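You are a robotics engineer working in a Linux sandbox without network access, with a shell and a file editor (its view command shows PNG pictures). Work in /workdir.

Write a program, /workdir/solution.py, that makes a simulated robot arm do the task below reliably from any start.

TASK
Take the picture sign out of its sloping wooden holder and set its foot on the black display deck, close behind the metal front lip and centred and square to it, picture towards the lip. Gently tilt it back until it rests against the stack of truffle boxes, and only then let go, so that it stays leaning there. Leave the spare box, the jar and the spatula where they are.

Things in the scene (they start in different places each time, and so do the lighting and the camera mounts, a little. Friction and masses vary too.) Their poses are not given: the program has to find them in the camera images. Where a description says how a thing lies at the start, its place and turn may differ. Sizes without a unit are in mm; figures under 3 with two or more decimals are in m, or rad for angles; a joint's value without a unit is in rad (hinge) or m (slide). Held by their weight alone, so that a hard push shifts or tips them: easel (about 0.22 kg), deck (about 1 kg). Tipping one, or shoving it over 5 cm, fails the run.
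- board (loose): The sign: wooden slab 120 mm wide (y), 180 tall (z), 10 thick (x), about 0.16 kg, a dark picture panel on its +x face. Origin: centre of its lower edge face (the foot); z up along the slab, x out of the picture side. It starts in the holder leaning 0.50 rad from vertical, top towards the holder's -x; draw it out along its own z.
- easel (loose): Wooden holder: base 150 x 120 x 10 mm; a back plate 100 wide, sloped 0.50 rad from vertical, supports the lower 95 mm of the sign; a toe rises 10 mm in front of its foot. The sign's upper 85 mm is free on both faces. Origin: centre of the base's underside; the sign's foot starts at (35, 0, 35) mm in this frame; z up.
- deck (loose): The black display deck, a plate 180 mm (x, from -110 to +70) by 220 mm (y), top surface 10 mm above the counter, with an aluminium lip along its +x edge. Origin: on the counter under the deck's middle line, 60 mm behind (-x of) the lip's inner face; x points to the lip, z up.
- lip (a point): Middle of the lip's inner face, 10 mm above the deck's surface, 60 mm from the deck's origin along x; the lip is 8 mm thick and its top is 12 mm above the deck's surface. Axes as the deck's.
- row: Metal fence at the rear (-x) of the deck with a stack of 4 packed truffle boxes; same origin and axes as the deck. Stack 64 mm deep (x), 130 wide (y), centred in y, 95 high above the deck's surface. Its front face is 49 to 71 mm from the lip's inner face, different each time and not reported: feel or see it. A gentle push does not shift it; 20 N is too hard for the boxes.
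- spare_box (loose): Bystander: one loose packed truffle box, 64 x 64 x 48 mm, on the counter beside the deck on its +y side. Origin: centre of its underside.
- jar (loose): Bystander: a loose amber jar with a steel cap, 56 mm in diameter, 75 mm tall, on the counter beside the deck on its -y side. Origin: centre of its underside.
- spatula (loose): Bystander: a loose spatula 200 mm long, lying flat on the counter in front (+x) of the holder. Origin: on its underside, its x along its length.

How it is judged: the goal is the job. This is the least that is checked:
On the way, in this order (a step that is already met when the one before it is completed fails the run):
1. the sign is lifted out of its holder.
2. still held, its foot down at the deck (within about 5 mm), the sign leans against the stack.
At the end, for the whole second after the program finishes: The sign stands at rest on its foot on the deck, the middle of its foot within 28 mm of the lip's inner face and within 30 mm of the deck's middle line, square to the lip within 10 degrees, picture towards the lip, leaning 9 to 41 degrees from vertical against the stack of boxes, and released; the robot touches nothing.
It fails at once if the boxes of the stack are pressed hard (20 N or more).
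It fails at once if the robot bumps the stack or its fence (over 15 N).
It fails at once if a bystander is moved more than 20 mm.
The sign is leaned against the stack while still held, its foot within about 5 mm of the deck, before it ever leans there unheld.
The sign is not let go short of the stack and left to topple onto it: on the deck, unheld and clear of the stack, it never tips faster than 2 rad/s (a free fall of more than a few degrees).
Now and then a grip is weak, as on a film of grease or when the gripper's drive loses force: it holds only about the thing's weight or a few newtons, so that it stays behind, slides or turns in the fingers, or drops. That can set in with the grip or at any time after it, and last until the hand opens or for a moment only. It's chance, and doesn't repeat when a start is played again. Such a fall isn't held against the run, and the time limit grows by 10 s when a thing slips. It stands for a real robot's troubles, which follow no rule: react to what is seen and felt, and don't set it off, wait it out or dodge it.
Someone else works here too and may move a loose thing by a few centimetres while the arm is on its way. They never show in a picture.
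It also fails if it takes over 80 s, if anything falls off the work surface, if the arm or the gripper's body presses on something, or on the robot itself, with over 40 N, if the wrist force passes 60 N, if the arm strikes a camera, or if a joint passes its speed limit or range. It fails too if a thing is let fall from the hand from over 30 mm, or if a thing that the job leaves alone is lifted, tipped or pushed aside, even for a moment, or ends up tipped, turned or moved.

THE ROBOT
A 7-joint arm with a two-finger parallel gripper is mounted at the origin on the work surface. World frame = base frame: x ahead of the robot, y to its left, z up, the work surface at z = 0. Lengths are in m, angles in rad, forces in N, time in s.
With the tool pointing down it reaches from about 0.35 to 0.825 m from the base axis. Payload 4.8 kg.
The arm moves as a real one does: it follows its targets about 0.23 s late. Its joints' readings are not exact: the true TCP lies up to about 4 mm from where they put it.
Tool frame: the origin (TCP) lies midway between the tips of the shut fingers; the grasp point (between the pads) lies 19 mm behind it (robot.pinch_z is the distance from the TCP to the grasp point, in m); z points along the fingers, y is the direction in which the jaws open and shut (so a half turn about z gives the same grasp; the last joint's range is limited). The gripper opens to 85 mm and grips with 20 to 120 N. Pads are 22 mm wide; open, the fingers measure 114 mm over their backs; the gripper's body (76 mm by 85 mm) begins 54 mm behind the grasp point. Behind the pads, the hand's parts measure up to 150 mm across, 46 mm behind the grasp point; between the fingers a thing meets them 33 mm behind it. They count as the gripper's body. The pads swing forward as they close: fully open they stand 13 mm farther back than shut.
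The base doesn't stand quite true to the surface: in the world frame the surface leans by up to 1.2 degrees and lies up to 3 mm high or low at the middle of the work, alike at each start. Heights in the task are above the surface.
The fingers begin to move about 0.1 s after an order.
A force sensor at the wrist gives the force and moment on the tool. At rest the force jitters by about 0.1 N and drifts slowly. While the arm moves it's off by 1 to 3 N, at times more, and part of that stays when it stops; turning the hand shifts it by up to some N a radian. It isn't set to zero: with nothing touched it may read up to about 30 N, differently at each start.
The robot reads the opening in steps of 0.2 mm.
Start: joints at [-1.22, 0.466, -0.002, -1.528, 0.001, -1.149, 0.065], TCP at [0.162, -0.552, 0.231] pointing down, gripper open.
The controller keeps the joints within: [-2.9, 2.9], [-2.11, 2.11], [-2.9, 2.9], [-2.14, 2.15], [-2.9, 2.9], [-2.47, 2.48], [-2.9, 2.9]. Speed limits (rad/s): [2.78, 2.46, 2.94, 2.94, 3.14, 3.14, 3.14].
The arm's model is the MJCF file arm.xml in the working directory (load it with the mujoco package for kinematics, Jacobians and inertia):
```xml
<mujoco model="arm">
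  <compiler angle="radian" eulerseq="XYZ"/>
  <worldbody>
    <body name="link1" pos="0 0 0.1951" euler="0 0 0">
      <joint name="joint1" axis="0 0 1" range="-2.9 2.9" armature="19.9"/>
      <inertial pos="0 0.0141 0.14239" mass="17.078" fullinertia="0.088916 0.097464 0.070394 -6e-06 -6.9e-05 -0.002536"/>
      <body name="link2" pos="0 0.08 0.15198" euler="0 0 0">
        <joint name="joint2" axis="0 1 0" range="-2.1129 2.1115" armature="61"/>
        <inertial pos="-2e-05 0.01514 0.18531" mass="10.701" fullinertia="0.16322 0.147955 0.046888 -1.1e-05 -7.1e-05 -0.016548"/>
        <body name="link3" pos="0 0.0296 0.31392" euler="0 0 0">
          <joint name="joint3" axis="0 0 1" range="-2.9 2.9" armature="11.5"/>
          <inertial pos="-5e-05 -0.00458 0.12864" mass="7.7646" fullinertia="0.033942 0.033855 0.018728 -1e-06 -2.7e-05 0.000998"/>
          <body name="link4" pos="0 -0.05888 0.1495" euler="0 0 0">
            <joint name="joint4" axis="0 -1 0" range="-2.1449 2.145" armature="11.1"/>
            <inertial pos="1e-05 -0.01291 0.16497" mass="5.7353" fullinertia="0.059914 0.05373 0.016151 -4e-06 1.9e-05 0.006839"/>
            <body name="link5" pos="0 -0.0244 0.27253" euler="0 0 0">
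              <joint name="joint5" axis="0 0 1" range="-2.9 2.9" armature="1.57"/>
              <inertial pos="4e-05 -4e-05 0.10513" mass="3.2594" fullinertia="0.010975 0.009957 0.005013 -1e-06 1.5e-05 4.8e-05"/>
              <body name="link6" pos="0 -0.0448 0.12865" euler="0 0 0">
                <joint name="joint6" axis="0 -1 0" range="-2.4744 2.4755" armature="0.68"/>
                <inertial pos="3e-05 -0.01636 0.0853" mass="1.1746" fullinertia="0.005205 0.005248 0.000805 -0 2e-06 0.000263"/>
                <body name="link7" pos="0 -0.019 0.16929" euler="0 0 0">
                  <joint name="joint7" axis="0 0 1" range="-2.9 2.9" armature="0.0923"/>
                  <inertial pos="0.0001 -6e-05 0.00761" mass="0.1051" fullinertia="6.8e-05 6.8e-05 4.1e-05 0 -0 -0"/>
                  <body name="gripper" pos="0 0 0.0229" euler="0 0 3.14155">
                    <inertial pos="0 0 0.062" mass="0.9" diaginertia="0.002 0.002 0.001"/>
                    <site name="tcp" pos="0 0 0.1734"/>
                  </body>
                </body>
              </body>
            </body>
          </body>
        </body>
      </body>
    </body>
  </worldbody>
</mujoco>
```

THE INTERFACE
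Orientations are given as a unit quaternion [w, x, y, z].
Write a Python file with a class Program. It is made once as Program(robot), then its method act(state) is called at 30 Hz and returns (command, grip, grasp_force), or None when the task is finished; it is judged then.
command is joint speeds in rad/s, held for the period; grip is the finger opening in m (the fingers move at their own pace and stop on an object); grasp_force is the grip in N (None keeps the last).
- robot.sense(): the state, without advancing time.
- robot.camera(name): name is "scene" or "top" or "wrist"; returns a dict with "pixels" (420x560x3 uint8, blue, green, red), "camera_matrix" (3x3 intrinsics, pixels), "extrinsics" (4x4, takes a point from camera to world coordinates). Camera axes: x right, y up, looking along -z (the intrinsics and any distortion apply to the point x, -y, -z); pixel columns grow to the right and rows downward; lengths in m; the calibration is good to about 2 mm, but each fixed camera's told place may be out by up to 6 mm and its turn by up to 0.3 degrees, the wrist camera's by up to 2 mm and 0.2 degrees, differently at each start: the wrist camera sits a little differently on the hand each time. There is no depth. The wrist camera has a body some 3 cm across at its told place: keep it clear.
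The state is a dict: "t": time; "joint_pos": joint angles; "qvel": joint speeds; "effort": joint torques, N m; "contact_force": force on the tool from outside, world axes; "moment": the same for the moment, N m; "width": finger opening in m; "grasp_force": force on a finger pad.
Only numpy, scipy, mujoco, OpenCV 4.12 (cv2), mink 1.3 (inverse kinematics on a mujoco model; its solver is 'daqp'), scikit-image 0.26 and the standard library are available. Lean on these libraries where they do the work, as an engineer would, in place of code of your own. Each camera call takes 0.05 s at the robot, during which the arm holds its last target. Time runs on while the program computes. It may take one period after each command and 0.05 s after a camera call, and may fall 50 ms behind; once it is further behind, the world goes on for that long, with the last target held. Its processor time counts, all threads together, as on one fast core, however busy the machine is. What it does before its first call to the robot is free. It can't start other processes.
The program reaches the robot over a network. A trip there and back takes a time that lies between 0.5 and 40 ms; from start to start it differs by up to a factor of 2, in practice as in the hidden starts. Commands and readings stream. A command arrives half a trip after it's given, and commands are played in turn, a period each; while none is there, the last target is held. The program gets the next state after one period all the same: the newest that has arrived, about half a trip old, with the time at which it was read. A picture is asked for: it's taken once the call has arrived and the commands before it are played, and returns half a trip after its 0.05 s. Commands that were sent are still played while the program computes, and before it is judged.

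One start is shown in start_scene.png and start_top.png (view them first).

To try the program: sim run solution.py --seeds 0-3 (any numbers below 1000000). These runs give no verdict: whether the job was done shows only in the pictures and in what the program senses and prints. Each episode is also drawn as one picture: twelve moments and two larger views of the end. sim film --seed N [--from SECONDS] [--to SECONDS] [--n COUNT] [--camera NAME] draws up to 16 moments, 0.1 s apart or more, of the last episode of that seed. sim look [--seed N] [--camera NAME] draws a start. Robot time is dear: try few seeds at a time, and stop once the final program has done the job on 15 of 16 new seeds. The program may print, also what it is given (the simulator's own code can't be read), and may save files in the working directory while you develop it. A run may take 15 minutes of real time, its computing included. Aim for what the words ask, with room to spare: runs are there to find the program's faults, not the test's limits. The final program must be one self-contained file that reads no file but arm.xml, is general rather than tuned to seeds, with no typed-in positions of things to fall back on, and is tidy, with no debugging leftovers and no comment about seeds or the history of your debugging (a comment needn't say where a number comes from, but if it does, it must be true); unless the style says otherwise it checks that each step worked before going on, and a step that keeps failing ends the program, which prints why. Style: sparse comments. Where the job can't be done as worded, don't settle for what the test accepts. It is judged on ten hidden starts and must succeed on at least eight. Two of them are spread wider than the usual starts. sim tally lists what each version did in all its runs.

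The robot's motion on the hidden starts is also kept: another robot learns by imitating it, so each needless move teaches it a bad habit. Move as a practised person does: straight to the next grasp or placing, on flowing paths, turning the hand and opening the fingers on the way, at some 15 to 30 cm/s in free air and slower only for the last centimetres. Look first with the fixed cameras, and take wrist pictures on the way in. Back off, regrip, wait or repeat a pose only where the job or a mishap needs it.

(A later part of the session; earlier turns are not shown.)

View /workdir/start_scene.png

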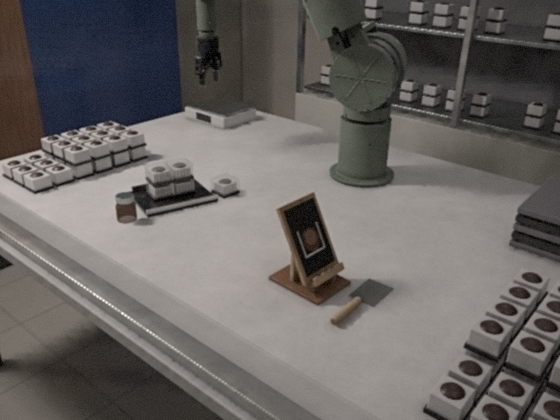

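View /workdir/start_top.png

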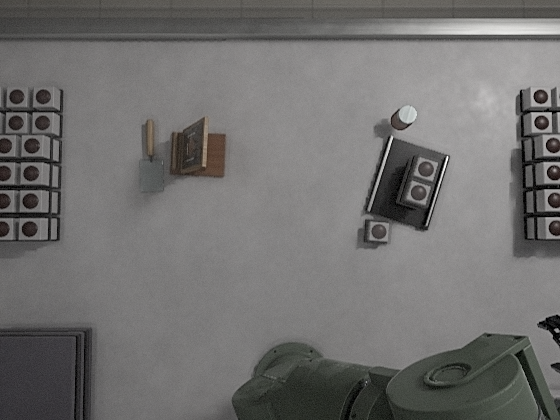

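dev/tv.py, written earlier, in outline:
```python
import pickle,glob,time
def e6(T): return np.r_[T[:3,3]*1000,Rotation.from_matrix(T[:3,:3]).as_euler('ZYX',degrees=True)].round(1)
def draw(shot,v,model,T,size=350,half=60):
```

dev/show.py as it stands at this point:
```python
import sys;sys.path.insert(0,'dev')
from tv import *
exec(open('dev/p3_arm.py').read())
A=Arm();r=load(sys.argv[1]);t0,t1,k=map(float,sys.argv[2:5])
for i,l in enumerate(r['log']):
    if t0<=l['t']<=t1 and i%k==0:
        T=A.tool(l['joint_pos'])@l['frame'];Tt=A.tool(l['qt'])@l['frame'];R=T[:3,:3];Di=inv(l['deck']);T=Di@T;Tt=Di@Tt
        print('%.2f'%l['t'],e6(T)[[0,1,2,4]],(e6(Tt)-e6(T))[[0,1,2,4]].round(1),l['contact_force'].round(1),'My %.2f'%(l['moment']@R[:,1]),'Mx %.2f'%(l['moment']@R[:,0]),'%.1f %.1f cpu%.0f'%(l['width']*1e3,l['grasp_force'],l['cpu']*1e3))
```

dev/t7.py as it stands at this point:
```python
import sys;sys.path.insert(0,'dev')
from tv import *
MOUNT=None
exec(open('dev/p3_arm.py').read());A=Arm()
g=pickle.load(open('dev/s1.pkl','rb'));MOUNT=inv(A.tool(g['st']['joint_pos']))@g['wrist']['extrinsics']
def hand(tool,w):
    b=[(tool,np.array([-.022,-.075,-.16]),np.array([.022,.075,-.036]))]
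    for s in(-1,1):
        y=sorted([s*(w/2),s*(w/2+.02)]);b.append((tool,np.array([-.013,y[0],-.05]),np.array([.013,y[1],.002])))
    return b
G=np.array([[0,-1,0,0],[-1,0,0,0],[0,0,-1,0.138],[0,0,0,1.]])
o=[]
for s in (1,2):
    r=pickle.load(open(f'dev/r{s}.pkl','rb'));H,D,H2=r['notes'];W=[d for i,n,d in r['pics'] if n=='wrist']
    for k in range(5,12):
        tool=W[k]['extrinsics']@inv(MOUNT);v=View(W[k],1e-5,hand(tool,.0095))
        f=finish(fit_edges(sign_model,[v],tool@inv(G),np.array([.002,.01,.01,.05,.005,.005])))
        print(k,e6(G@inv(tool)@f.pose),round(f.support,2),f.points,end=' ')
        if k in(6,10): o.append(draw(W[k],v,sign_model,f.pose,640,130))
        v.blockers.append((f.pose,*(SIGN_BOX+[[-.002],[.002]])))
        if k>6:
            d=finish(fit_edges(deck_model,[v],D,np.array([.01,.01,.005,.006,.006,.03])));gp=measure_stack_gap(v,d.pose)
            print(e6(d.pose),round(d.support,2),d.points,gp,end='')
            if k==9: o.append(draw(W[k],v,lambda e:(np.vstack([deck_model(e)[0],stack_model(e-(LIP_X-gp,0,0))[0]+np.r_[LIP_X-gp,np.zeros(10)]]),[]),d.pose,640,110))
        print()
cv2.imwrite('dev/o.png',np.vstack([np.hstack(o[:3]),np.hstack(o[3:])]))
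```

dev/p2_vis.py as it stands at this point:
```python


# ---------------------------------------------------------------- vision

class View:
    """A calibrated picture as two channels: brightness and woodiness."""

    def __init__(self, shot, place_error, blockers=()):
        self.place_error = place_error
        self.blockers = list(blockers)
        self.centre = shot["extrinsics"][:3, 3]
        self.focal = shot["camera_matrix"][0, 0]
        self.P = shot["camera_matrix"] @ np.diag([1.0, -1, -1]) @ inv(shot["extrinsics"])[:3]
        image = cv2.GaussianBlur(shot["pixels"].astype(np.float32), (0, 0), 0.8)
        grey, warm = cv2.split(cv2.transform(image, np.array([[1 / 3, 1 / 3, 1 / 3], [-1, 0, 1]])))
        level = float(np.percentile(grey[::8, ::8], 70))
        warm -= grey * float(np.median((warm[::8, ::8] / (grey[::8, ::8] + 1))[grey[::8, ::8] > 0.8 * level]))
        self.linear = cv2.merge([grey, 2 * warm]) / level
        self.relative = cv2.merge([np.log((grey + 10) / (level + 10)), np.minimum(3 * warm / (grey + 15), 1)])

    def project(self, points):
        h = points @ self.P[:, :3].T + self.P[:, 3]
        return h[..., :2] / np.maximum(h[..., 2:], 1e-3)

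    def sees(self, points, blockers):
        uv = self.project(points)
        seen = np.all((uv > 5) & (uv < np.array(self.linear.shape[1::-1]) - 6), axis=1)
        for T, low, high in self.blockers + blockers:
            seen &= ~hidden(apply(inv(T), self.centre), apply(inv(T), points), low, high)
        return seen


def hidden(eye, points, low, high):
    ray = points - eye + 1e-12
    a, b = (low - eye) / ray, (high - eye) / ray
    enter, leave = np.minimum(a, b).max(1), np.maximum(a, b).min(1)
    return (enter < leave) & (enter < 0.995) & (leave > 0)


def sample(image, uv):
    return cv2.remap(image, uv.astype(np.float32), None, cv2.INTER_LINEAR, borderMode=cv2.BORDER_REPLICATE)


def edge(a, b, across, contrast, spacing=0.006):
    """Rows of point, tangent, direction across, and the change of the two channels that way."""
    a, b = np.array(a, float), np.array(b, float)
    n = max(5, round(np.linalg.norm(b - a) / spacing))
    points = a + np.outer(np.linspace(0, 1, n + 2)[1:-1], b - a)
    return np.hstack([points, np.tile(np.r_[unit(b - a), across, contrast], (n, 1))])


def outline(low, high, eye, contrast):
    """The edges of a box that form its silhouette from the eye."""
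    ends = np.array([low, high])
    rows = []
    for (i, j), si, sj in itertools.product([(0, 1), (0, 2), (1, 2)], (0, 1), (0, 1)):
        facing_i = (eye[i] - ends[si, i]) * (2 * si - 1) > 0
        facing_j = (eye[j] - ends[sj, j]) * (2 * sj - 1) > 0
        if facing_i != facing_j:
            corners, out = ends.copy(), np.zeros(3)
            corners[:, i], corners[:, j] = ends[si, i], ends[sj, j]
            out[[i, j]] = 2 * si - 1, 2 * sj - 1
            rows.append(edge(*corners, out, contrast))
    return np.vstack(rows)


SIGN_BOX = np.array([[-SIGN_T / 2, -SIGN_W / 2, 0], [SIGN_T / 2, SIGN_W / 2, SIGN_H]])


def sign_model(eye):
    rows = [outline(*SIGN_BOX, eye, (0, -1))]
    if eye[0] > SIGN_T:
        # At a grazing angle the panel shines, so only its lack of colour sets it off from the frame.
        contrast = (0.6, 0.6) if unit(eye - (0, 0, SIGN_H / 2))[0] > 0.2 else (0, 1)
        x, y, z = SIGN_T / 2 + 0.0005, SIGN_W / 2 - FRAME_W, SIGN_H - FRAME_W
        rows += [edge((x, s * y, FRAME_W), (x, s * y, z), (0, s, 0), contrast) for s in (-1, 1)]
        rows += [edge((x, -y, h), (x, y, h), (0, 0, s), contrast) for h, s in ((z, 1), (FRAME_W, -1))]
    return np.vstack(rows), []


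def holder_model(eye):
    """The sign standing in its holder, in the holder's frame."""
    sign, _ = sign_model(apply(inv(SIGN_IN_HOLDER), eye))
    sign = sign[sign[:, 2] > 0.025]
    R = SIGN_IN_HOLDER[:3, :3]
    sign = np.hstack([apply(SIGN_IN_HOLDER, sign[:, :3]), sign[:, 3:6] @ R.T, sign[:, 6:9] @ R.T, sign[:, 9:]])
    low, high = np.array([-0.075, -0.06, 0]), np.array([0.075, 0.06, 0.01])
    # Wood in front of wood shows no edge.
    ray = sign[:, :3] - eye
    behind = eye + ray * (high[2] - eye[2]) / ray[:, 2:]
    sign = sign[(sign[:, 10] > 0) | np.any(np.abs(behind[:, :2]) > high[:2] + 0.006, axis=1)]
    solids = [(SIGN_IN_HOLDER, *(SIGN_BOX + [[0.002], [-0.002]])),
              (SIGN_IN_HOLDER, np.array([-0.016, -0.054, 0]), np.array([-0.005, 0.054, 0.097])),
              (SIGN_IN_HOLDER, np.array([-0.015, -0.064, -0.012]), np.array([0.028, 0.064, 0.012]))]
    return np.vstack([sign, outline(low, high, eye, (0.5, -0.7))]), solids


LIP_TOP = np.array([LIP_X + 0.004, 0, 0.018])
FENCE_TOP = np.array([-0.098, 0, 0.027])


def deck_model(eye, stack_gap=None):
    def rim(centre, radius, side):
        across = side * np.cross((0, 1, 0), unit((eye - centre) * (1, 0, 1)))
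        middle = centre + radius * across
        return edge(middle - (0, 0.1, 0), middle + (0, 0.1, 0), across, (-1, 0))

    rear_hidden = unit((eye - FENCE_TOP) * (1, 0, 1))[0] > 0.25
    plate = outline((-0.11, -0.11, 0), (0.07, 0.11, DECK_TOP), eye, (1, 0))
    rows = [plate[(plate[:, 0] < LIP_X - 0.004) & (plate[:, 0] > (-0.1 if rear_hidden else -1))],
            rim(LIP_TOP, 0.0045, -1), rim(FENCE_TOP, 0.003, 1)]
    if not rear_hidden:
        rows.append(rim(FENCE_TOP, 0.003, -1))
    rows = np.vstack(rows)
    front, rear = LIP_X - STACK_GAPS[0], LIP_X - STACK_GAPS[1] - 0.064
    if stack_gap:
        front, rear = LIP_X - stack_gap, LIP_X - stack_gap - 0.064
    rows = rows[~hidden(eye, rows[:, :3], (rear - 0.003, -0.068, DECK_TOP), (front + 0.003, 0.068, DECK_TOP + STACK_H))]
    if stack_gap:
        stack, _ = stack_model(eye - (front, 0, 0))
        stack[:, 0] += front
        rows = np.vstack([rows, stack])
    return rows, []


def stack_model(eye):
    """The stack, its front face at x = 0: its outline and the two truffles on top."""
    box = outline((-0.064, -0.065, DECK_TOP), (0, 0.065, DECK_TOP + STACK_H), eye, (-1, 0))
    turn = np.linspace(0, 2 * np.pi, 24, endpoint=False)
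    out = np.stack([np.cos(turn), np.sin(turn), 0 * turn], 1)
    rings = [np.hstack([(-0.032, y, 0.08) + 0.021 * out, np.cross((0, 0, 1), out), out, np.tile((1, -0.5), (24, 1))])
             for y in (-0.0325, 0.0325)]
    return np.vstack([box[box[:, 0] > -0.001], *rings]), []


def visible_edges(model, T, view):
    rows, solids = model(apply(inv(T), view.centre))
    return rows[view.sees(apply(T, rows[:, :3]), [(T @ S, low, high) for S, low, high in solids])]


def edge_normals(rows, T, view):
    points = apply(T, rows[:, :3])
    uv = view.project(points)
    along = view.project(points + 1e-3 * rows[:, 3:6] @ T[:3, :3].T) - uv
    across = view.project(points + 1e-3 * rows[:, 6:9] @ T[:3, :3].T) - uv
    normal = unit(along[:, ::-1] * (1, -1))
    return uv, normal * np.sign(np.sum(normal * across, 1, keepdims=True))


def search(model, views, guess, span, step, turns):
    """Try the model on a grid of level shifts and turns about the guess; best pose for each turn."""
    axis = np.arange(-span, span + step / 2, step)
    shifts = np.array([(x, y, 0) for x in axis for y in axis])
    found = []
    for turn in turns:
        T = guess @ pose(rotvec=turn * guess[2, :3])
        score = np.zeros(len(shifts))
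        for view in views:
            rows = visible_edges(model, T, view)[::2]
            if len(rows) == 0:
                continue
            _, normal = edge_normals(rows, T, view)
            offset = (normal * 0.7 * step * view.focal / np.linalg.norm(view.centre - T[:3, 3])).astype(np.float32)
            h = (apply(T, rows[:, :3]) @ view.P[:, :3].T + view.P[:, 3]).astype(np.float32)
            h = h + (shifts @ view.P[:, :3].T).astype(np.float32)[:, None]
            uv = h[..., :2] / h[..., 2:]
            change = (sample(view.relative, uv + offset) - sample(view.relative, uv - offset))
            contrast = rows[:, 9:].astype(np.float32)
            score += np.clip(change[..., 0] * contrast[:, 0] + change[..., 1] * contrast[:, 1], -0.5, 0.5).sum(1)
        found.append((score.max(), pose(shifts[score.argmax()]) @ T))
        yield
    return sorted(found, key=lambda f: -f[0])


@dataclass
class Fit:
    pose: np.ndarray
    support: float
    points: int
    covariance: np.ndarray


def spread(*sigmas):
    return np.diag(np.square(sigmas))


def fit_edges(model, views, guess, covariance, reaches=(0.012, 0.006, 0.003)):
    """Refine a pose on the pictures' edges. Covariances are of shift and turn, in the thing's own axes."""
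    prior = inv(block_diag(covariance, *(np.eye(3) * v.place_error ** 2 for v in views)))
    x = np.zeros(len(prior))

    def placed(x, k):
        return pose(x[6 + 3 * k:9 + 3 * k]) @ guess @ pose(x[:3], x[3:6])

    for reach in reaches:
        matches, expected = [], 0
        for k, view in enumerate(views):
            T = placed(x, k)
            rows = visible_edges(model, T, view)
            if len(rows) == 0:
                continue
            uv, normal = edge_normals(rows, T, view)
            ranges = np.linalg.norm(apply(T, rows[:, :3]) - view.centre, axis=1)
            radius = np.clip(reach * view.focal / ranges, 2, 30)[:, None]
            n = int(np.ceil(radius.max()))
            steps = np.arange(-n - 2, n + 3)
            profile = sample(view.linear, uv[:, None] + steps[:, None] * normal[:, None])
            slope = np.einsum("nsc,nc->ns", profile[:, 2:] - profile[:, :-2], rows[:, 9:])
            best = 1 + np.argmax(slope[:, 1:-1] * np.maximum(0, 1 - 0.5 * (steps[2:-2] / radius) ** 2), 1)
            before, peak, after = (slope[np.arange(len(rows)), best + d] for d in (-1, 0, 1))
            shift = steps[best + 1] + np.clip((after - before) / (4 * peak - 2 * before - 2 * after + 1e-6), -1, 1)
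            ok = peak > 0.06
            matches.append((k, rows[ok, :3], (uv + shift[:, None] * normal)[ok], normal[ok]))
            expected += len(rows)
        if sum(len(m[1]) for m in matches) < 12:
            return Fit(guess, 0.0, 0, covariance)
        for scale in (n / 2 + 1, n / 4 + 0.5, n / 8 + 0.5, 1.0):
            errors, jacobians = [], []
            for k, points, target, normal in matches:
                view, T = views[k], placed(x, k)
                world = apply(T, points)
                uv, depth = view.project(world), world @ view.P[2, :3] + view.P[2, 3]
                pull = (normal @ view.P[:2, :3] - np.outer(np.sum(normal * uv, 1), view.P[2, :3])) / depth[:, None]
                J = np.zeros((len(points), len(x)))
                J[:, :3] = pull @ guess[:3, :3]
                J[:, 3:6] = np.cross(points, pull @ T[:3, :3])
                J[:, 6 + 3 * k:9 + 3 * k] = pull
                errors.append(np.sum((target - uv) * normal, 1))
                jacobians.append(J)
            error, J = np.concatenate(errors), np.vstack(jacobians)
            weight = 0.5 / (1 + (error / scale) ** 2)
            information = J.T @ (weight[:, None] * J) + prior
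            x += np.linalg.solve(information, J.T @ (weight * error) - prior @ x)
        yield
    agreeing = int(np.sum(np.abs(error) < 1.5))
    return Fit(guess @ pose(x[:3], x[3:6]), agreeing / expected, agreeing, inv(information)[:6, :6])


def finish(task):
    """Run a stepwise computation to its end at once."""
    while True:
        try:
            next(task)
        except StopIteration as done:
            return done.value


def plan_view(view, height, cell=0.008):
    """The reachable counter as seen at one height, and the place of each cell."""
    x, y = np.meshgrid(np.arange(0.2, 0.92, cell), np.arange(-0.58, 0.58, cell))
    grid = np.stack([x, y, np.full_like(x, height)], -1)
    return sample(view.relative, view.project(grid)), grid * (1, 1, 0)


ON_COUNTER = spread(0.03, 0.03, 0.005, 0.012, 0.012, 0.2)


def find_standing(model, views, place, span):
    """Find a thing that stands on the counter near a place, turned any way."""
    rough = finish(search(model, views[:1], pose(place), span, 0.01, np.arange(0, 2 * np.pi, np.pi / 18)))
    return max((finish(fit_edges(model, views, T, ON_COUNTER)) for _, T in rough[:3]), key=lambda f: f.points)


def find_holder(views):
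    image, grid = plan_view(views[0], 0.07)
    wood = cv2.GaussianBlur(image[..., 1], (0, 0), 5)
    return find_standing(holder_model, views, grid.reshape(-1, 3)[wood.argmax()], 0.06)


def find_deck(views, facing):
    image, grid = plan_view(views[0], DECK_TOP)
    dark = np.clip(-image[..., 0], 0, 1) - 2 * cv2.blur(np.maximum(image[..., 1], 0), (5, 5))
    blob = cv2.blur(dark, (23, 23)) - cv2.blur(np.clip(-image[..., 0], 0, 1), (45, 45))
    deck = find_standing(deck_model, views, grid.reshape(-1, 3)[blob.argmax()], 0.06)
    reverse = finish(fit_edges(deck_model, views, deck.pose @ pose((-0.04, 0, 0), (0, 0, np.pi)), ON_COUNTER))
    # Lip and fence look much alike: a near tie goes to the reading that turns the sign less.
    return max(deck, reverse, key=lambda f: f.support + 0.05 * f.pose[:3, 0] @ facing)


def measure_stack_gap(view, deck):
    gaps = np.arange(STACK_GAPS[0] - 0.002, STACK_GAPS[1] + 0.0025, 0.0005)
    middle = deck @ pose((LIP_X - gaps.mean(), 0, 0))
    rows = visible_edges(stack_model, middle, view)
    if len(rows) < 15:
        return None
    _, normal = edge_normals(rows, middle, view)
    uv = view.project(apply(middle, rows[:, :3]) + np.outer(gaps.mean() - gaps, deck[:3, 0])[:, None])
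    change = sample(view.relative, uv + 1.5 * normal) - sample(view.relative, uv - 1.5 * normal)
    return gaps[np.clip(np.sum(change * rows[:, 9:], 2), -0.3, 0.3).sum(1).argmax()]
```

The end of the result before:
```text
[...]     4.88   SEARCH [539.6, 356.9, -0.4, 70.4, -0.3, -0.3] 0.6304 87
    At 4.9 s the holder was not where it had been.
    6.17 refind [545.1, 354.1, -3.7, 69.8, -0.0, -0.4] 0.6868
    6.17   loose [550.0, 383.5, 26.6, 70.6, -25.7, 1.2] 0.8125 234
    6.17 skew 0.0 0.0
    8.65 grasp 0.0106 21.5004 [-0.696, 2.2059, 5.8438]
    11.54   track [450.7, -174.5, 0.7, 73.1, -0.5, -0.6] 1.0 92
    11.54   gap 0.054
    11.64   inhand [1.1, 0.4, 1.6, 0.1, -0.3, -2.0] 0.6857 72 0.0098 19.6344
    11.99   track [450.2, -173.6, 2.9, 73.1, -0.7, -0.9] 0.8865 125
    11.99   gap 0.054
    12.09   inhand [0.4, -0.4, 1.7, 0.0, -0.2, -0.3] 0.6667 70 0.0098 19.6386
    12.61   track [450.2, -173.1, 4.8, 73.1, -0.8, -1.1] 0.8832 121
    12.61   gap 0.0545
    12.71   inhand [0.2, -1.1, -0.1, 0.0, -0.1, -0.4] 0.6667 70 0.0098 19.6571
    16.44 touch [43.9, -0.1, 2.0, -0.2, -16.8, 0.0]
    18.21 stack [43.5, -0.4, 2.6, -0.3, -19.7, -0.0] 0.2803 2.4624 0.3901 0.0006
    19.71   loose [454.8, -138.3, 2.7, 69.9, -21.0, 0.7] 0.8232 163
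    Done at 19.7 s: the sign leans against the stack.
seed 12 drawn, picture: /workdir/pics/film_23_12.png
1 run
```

```bash
cd /workdir; cat > dev/rep.py <<'E'
import sys;sys.path.insert(0,'dev')
from tv import *
exec(open('dev/p3_arm.py').read());exec(open('dev/p4_main.py').read());A=Arm()
g=pickle.load(open('dev/s1.pkl','rb'));MOUNT=inv(A.tool(g['st']['joint_pos']))@g['wrist']['extrinsics']
def wrists(s):
    r=load(s);o=[]
    for i,n,d in r['pics'][3:]:
        if n=='wrist':
            l=r['log'][i];tool=d['extrinsics']@inv(MOUNT)
            sm=gap(A.tool(l['joint_pos']),A.tool(l['joint_pos']+.012*l['qvel']))
            o.append((d,View(d,.001+sm,hand_boxes(tool,l['width'])),tool,l,r['log'][min(i+8,len(r['log'])-1)]))
    return o
def draw2(d,v,model,T,size=480,half=130):
    im=draw(d,v,model,T,size,half)
    rows=visible_edges(model,T,v);uv,nm=edge_normals(rows,T,v);st=np.arange(-2,3)
    pr=sample(v.linear,uv[:,None]+st[:,None]*nm[:,None]);sl=np.einsum("nsc,nc->ns",pr[:,2:]-pr[:,:-2],rows[:,9:]).max(1)
    k=size/2/half
    for p in (uv-uv.mean(0))[sl<.06]*k+size/2: cv2.circle(im,tuple((p*16).astype(int)),24,(0,0,255),-1,cv2.LINE_AA,4)
    return im
E
cat > dev/t9.py <<'E'
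from rep import *
o=[]
for s,ks in((0,(0,1,10)),(11,(0,1,3)),(12,(0,1))):
    W=wrists(s)
    for k in ks:
        d,v,tool,l,l2=W[k];o.append(draw2(d,v,holder_model,l2['holder']))
for s in (0,12):
    d,v,tool,l,l2=wrists(s)[-1]
for s,k in((0,-2),(0,-1),(12,-2),(12,-1)):
    d,v,tool,l,l2=wrists(s)[k];v.blockers.append((tool@l['frame'],*(SIGN_BOX+[[-.003],[.003]])));o.append(draw2(d,v,partial(deck_model,stack_gap=.054),l2['deck']))
cv2.imwrite('dev/o.png',np.vstack([np.hstack(o[i:i+4]) for i in (0,4,8)]))
E
python dev/t9.py; python dev/show.py 0 20.6 22 1; python dev/show.py 12 17.8 18.8 1
```

View /workdir/dev/o.png

```text
20.60 [ 44.9  -0.    4.8 -16.5] [-0.9  0.2 -2.1  0. ] [  2.4   6.  -12.1] My 0.31 Mx 0.06 9.6 24.7 cpu1
20.63 [ 44.9  -0.    4.6 -16.5] [-0.9  0.2 -2.1 -0.1] [  2.3   5.9 -12.3] My 0.30 Mx 0.07 9.6 24.7 cpu1
20.67 [ 44.9  -0.    4.5 -16.5] [-0.9  0.2 -2.2 -0.1] [  2.3   6.1 -12.3] My 0.32 Mx 0.06 9.6 24.7 cpu1
20.70 [ 45.   -0.    4.4 -16.6] [-1.   0.2 -2.2  0. ] [  2.3   6.1 -12.4] My 0.30 Mx 0.07 9.6 24.7 cpu1
20.73 [ 45.   -0.    4.3 -16.6] [-1.   0.2 -2.3  0. ] [  2.    6.2 -12.3] My 0.32 Mx 0.08 9.6 24.7 cpu1
20.77 [ 45.   -0.1   4.2 -16.6] [-1.   0.3 -2.4  0. ] [  1.9   6.2 -12.1] My 0.33 Mx 0.07 9.6 24.7 cpu1
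20.80 [ 45.1  -0.1   4.1 -16.6] [-1.1  0.3 -2.4  0. ] [  2.1   6.  -12. ] My 0.32 Mx 0.08 9.6 24.7 cpu0
20.83 [ 45.1  -0.1   4.  -16.6] [-1.1  0.3 -2.5  0. ] [  2.    6.  -11.3] My 0.31 Mx 0.07 9.6 24.8 cpu0
20.87 [ 45.2  -0.1   3.9 -16.7] [-1.2  0.3 -2.6  0.1] [  2.1   5.8 -10.6] My 0.28 Mx 0.09 9.6 24.8 cpu0
20.90 [ 45.2  -0.2   3.9 -16.7] [-1.2  0.4 -2.7  0.1] [ 1.9  5.5 -9.8] My 0.27 Mx 0.14 9.6 25.0 cpu0
20.93 [ 45.3  -0.2   3.9 -16.7] [-1.3  0.4 -2.9  0.1] [ 1.6  5.3 -8.8] My 0.26 Mx 0.19 9.6 25.2 cpu0
20.97 [ 45.4  -0.3   3.8 -16.7] [-1.4  0.5 -1.4  0.1] [ 1.7  5.1 -7.8] My 0.24 Mx 0.24 9.6 25.3 cpu1
21.00 [ 45.4  -0.4   3.8 -16.7] [-1.4  0.6  0.4  0. ] [ 1.2  5.  -6.7] My 0.23 Mx 0.28 9.6 25.5 cpu0
21.03 [ 45.5  -0.4   3.8 -16.7] [-1.5  0.6  0.4 -0.1] [ 1.2  5.  -5.7] My 0.19 Mx 0.31 9.6 25.7 cpu0
21.07 [ 45.5  -0.4   3.7 -16.7] [-1.5  0.6  0.5 -0.2] [ 1.2  4.5 -4.3] My 0.18 Mx 0.30 9.6 25.9 cpu0
21.10 [ 45.5  -0.4   3.7 -16.8] [-1.5  0.6  0.5 -0.2] [ 1.2  4.5 -3.3] My 0.14 Mx 0.31 9.6 26.0 cpu1
21.13 [ 45.5  -0.4   3.7 -16.8] [-1.5  0.6  0.5 -0.3] [ 1.2  4.6 -3.2] My 0.13 Mx 0.31 9.6 26.1 cpu1
21.17 [ 45.5  -0.4   3.7 -16.8] [-1.5  0.6  0.5 -0.4] [ 1.3  4.4 -1.9] My 0.05 Mx 0.29 9.6 26.2 cpu0
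21.20 [ 45.4  -0.3   3.7 -16.8] [-1.4  0.5  0.5 -0.5] [ 1.6  4.6 -1.9] My -0.08 Mx 0.20 9.6 26.1 cpu0
21.23 [ 45.2  -0.2   3.7 -16.8] [-1.2  0.4  0.5 -0.5] [ 2.4  5.4 -4.4] My -0.19 Mx 0.13 9.6 25.7 cpu1
21.27 [ 45.3  -0.3   3.7 -16.9] [-1.3  0.5  0.5 -0.5] [ 2.   6.4 -7.4] My -0.08 Mx 0.27 9.6 25.3 cpu0
21.30 [ 45.2  -0.2   3.8 -16.9] [-1.2  0.4  0.4 -0.3] [ 1.8  7.4 -8.9] My -0.14 Mx 0.26 9.6 25.1 cpu0
21.33 [ 45.   -0.1   3.8 -17. ] [-1.   0.3  0.4 -0.2] [ 2.5  7.  -9.1] My -0.16 Mx 0.15 9.6 25.0 cpu0
21.37 [ 44.8  -0.1   3.8 -17.1] [-0.8  0.3  0.4 -0.1] [ 2.1  6.7 -9.4] My -0.08 Mx 0.10 9.6 25.0 cpu0
21.40 [ 44.5   0.1   3.8 -17.1] [-0.5  0.1  0.4 -0.1] [  2.3   6.8 -10.6] My 0.08 Mx 0.07 9.6 24.9 cpu0
21.43 [ 44.2   0.3   3.9 -17.2] [-0.2 -0.1  0.3  0. ] [  2.    6.4 -11.7] My 0.25 Mx 0.08 9.6 24.8 cpu1
21.47 [ 43.9   0.4   4.1 -17.2] [ 0.1 -0.2  0.1  0. ] [  1.8   6.  -12.3] My 0.36 Mx 0.09 9.6 24.7 cpu0
21.50 [ 43.9   0.4   4.3 -17.2] [ 0.1 -0.2 -0.1  0. ] [  1.8   6.2 -12.4] My 0.34 Mx 0.06 9.6 24.7 cpu0
21.53 [ 44.1   0.3   4.6 -17.2] [-0.1 -0.1 -0.4  0. ] [  1.7   6.6 -12. ] My 0.32 Mx 0.06 9.6 24.7 cpu1
21.57 [ 44.2   0.2   4.7 -17.2] [-0.2  0.  -0.5  0. ] [  2.2   6.5 -12.4] My 0.33 Mx 0.08 9.6 24.7 cpu0
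21.60 [ 44.3   0.2   4.7 -17.2] [-0.3  0.  -0.5  0. ] [  2.2   6.3 -12.2] My 0.32 Mx 0.08 9.6 24.7 cpu0
21.63 [ 44.4   0.3   4.7 -17.2] [-0.4 -0.1 -0.5  0. ] [  2.1   6.2 -12.5] My 0.33 Mx 0.08 9.6 24.7 cpu0
21.67 [ 44.4   0.3   4.8 -17.2] [-0.4 -0.1 -0.6  0. ] [  2.1   6.4 -12.4] My 0.33 Mx 0.07 9.6 24.7 cpu0
21.70 [ 44.4   0.2   4.8 -17.3] [-0.4  0.  -0.6  0.1] [  2.    5.5 -10.8] My 0.34 Mx 0.02 13.3 0.6 cpu0
21.73 [ 44.5   0.2   4.8 -17.3] [-0.5  0.  -0.6  0.1] [  1.9   6.2 -10.6] My 0.22 Mx 0.07 18.0 0.0 cpu1
21.77 [ 44.5   0.2   4.8 -17.3] [-0.5  0.  -0.5  0.1] [  2.1   6.4 -10.4] My 0.21 Mx 0.08 22.9 0.0 cpu0
21.80 [ 44.5   0.3   4.8 -17.3] [-0.6 -0.1 -0.4  0.1] [  2.1   6.3 -10.6] My 0.21 Mx 0.05 28.0 0.0 cpu1
21.83 [ 44.5   0.3   4.8 -17.3] [-0.7 -0.1  0.1  0.1] [  1.9   6.1 -11. ] My 0.26 Mx 0.08 31.5 0.2 cpu0
21.87 [ 44.5   0.2   4.8 -17.3] [-1.   0.   1.1  0.1] [  2.    6.3 -10.6] My 0.22 Mx 0.08 32.0 0.1 cpu0
21.90 [ 44.3   0.1   4.8 -17.3] [-1.3  0.1  2.6  0.1] [  1.8   6.2 -10.6] My 0.24 Mx 0.10 32.0 0.1 cpu0
21.93 [ 44.2  -0.    4.8 -17.2] [-1.8  0.2  4.6  0. ] [  1.8   6.2 -10.2] My 0.23 Mx 0.11 32.0 0.1 cpu0
21.97 [ 44.   -0.2   4.8 -17.2] [-2.4  0.4  7.3  0. ] [  1.6   6.3 -10.6] My 0.24 Mx 0.11 32.0 0.1 cpu0
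22.00 [ 43.9  -0.3   4.8 -17.2] [-3.4  0.5 10.6  0. ] [  1.6   6.3 -10.7] My 0.24 Mx 0.10 32.0 0.1 cpu1
17.81 [ 43.3  -0.4   2.7 -19. ] [ 0.5  0.7 -0.6 -0.5] [ 2.3  7.9 -3.4] My 0.82 Mx 0.04 9.8 19.7 cpu0
17.84 [ 43.4  -0.4   2.6 -19.1] [ 0.4  0.7 -0.5 -0.4] [ 2.1  8.  -3.5] My 0.81 Mx 0.04 9.8 19.7 cpu0
17.88 [ 43.4  -0.4   2.6 -19.1] [ 0.4  0.7 -0.6 -0.5] [ 2.2  8.  -3.4] My 0.81 Mx 0.03 9.8 19.7 cpu0
17.91 [ 43.4  -0.4   2.6 -19.2] [ 0.4  0.7 -0.6 -0.4] [ 2.4  8.  -3.2] My 0.80 Mx 0.03 9.8 19.7 cpu0
17.94 [ 43.4  -0.4   2.6 -19.2] [ 0.4  0.7 -0.6 -0.5] [ 2.4  8.1 -2.9] My 0.81 Mx 0.04 9.8 19.7 cpu0
17.98 [ 43.4  -0.4   2.6 -19.3] [ 0.4  0.7 -0.6 -0.5] [ 2.6  8.  -2.9] My 0.82 Mx 0.03 9.8 19.7 cpu0
18.01 [ 43.4  -0.4   2.5 -19.3] [ 0.4  0.7 -0.5 -0.5] [ 2.5  8.  -2.9] My 0.81 Mx 0.04 9.8 19.7 cpu0
18.04 [ 43.4  -0.4   2.5 -19.4] [ 0.4  0.7 -0.5 -0.5] [ 2.4  8.1 -3.1] My 0.84 Mx 0.03 9.8 19.7 cpu0
18.07 [ 43.3  -0.4   2.5 -19.5] [ 0.5  0.7 -0.5 -0.4] [ 2.3  8.2 -3.1] My 0.82 Mx 0.02 9.8 19.7 cpu1
18.11 [ 43.4  -0.4   2.5 -19.5] [ 0.4  0.7 -0.5 -0.5] [ 2.3  7.8 -3.3] My 0.83 Mx 0.02 9.8 19.7 cpu0
18.14 [ 43.4  -0.4   2.5 -19.6] [ 0.4  0.7 -0.5 -0.4] [ 2.6  8.2 -3.2] My 0.76 Mx 0.04 9.8 19.7 cpu1
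18.18 [ 43.4  -0.4   2.5 -19.6] [ 0.4  0.7 -0.5 -0.5] [ 3.1  8.9 -2.7] My 0.56 Mx 0.02 9.8 19.7 cpu0
18.21 [ 43.5  -0.4   2.6 -19.7] [ 0.3  0.7 -0.6 -0.3] [ 2.9  9.6 -2.1] My 0.42 Mx 0.02 9.8 19.7 cpu0
18.24 [ 43.6  -0.4   2.6 -19.8] [ 0.2  0.7 -0.6 -0.2] [ 3.1 10.3 -1.8] My 0.29 Mx 0.02 9.8 19.8 cpu0
18.27 [ 43.6  -0.4   2.6 -19.8] [ 0.2  0.7 -0.6 -0.2] [ 3.5 11.  -1.4] My 0.12 Mx 0.02 9.8 19.8 cpu0
18.31 [ 43.7  -0.4   2.6 -19.9] [ 0.1  0.7 -0.6 -0.1] [ 3.4 11.8 -0.7] My -0.11 Mx 0.06 9.8 19.9 cpu0
18.34 [ 43.7  -0.4   2.6 -19.9] [ 0.1  0.7 -0.6 -0.1] [ 3.5 12.2 -0.2] My -0.26 Mx 0.05 9.8 20.0 cpu0
18.38 [ 43.8  -0.4   2.5 -19.9] [ 0.   0.7 -0.5 -0.1] [ 3.8 12.5 -0. ] My -0.38 Mx 0.07 9.8 20.0 cpu0
18.41 [ 43.8  -0.4   2.4 -20. ] [ 0.   0.7 -0.4  0. ] [ 4.  12.5  0.3] My -0.39 Mx 0.05 9.8 20.1 cpu0
18.44 [ 43.8  -0.4   2.4 -20. ] [ 0.   0.7 -0.4  0. ] [ 3.9 12.5  0.3] My -0.38 Mx 0.02 9.8 20.1 cpu0
18.48 [ 43.8  -0.3   2.4 -20. ] [ 0.   0.6 -0.4  0. ] [ 4.  12.5  0.1] My -0.40 Mx 0.02 9.8 20.1 cpu0
18.51 [ 43.8  -0.4   2.4 -20. ] [ 0.   0.7 -0.4  0. ] [ 4.  12.5  0. ] My -0.40 Mx 0.01 9.8 20.1 cpu0
18.54 [ 43.8  -0.3   2.4 -20. ] [ 0.   0.6 -0.4  0. ] [ 3.9 12.4  0.1] My -0.39 Mx 0.00 9.8 20.1 cpu0
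18.57 [ 43.8  -0.4   2.4 -20. ] [ 0.   0.7 -0.4  0. ] [ 3.9 12.4  0.1] My -0.40 Mx 0.02 9.8 20.1 cpu0
18.61 [ 43.7  -0.4   2.4 -19.9] [ 0.1  0.7 -0.4 -0.1] [ 2.3  7.5 -1.8] My 0.76 Mx 0.07 13.3 0.0 cpu0
18.64 [ 43.8  -0.4   2.4 -19.9] [ 0.   0.7 -0.4 -0.1] [ 2.6  8.1 -1.9] My 0.71 Mx 0.07 18.2 0.0 cpu0
18.68 [ 43.8  -0.4   2.4 -19.9] [ 0.   0.7 -0.4 -0.1] [ 2.6  8.  -1.9] My 0.70 Mx 0.05 23.1 0.0 cpu0
18.71 [ 43.7  -0.4   2.4 -19.9] [ 0.   0.7 -0.2 -0.1] [ 2.7  8.  -1.8] My 0.73 Mx 0.06 28.0 0.0 cpu0
18.74 [ 43.8  -0.4   2.4 -19.9] [-0.3  0.7  0.3 -0.1] [ 2.7  8.1 -1.8] My 0.73 Mx 0.05 31.5 0.0 cpu0
18.77 [ 43.8  -0.4   2.4 -19.9] [-0.6  0.7  1.2 -0.1] [ 2.6  8.1 -1.8] My 0.71 Mx 0.06 32.0 0.0 cpu1
```

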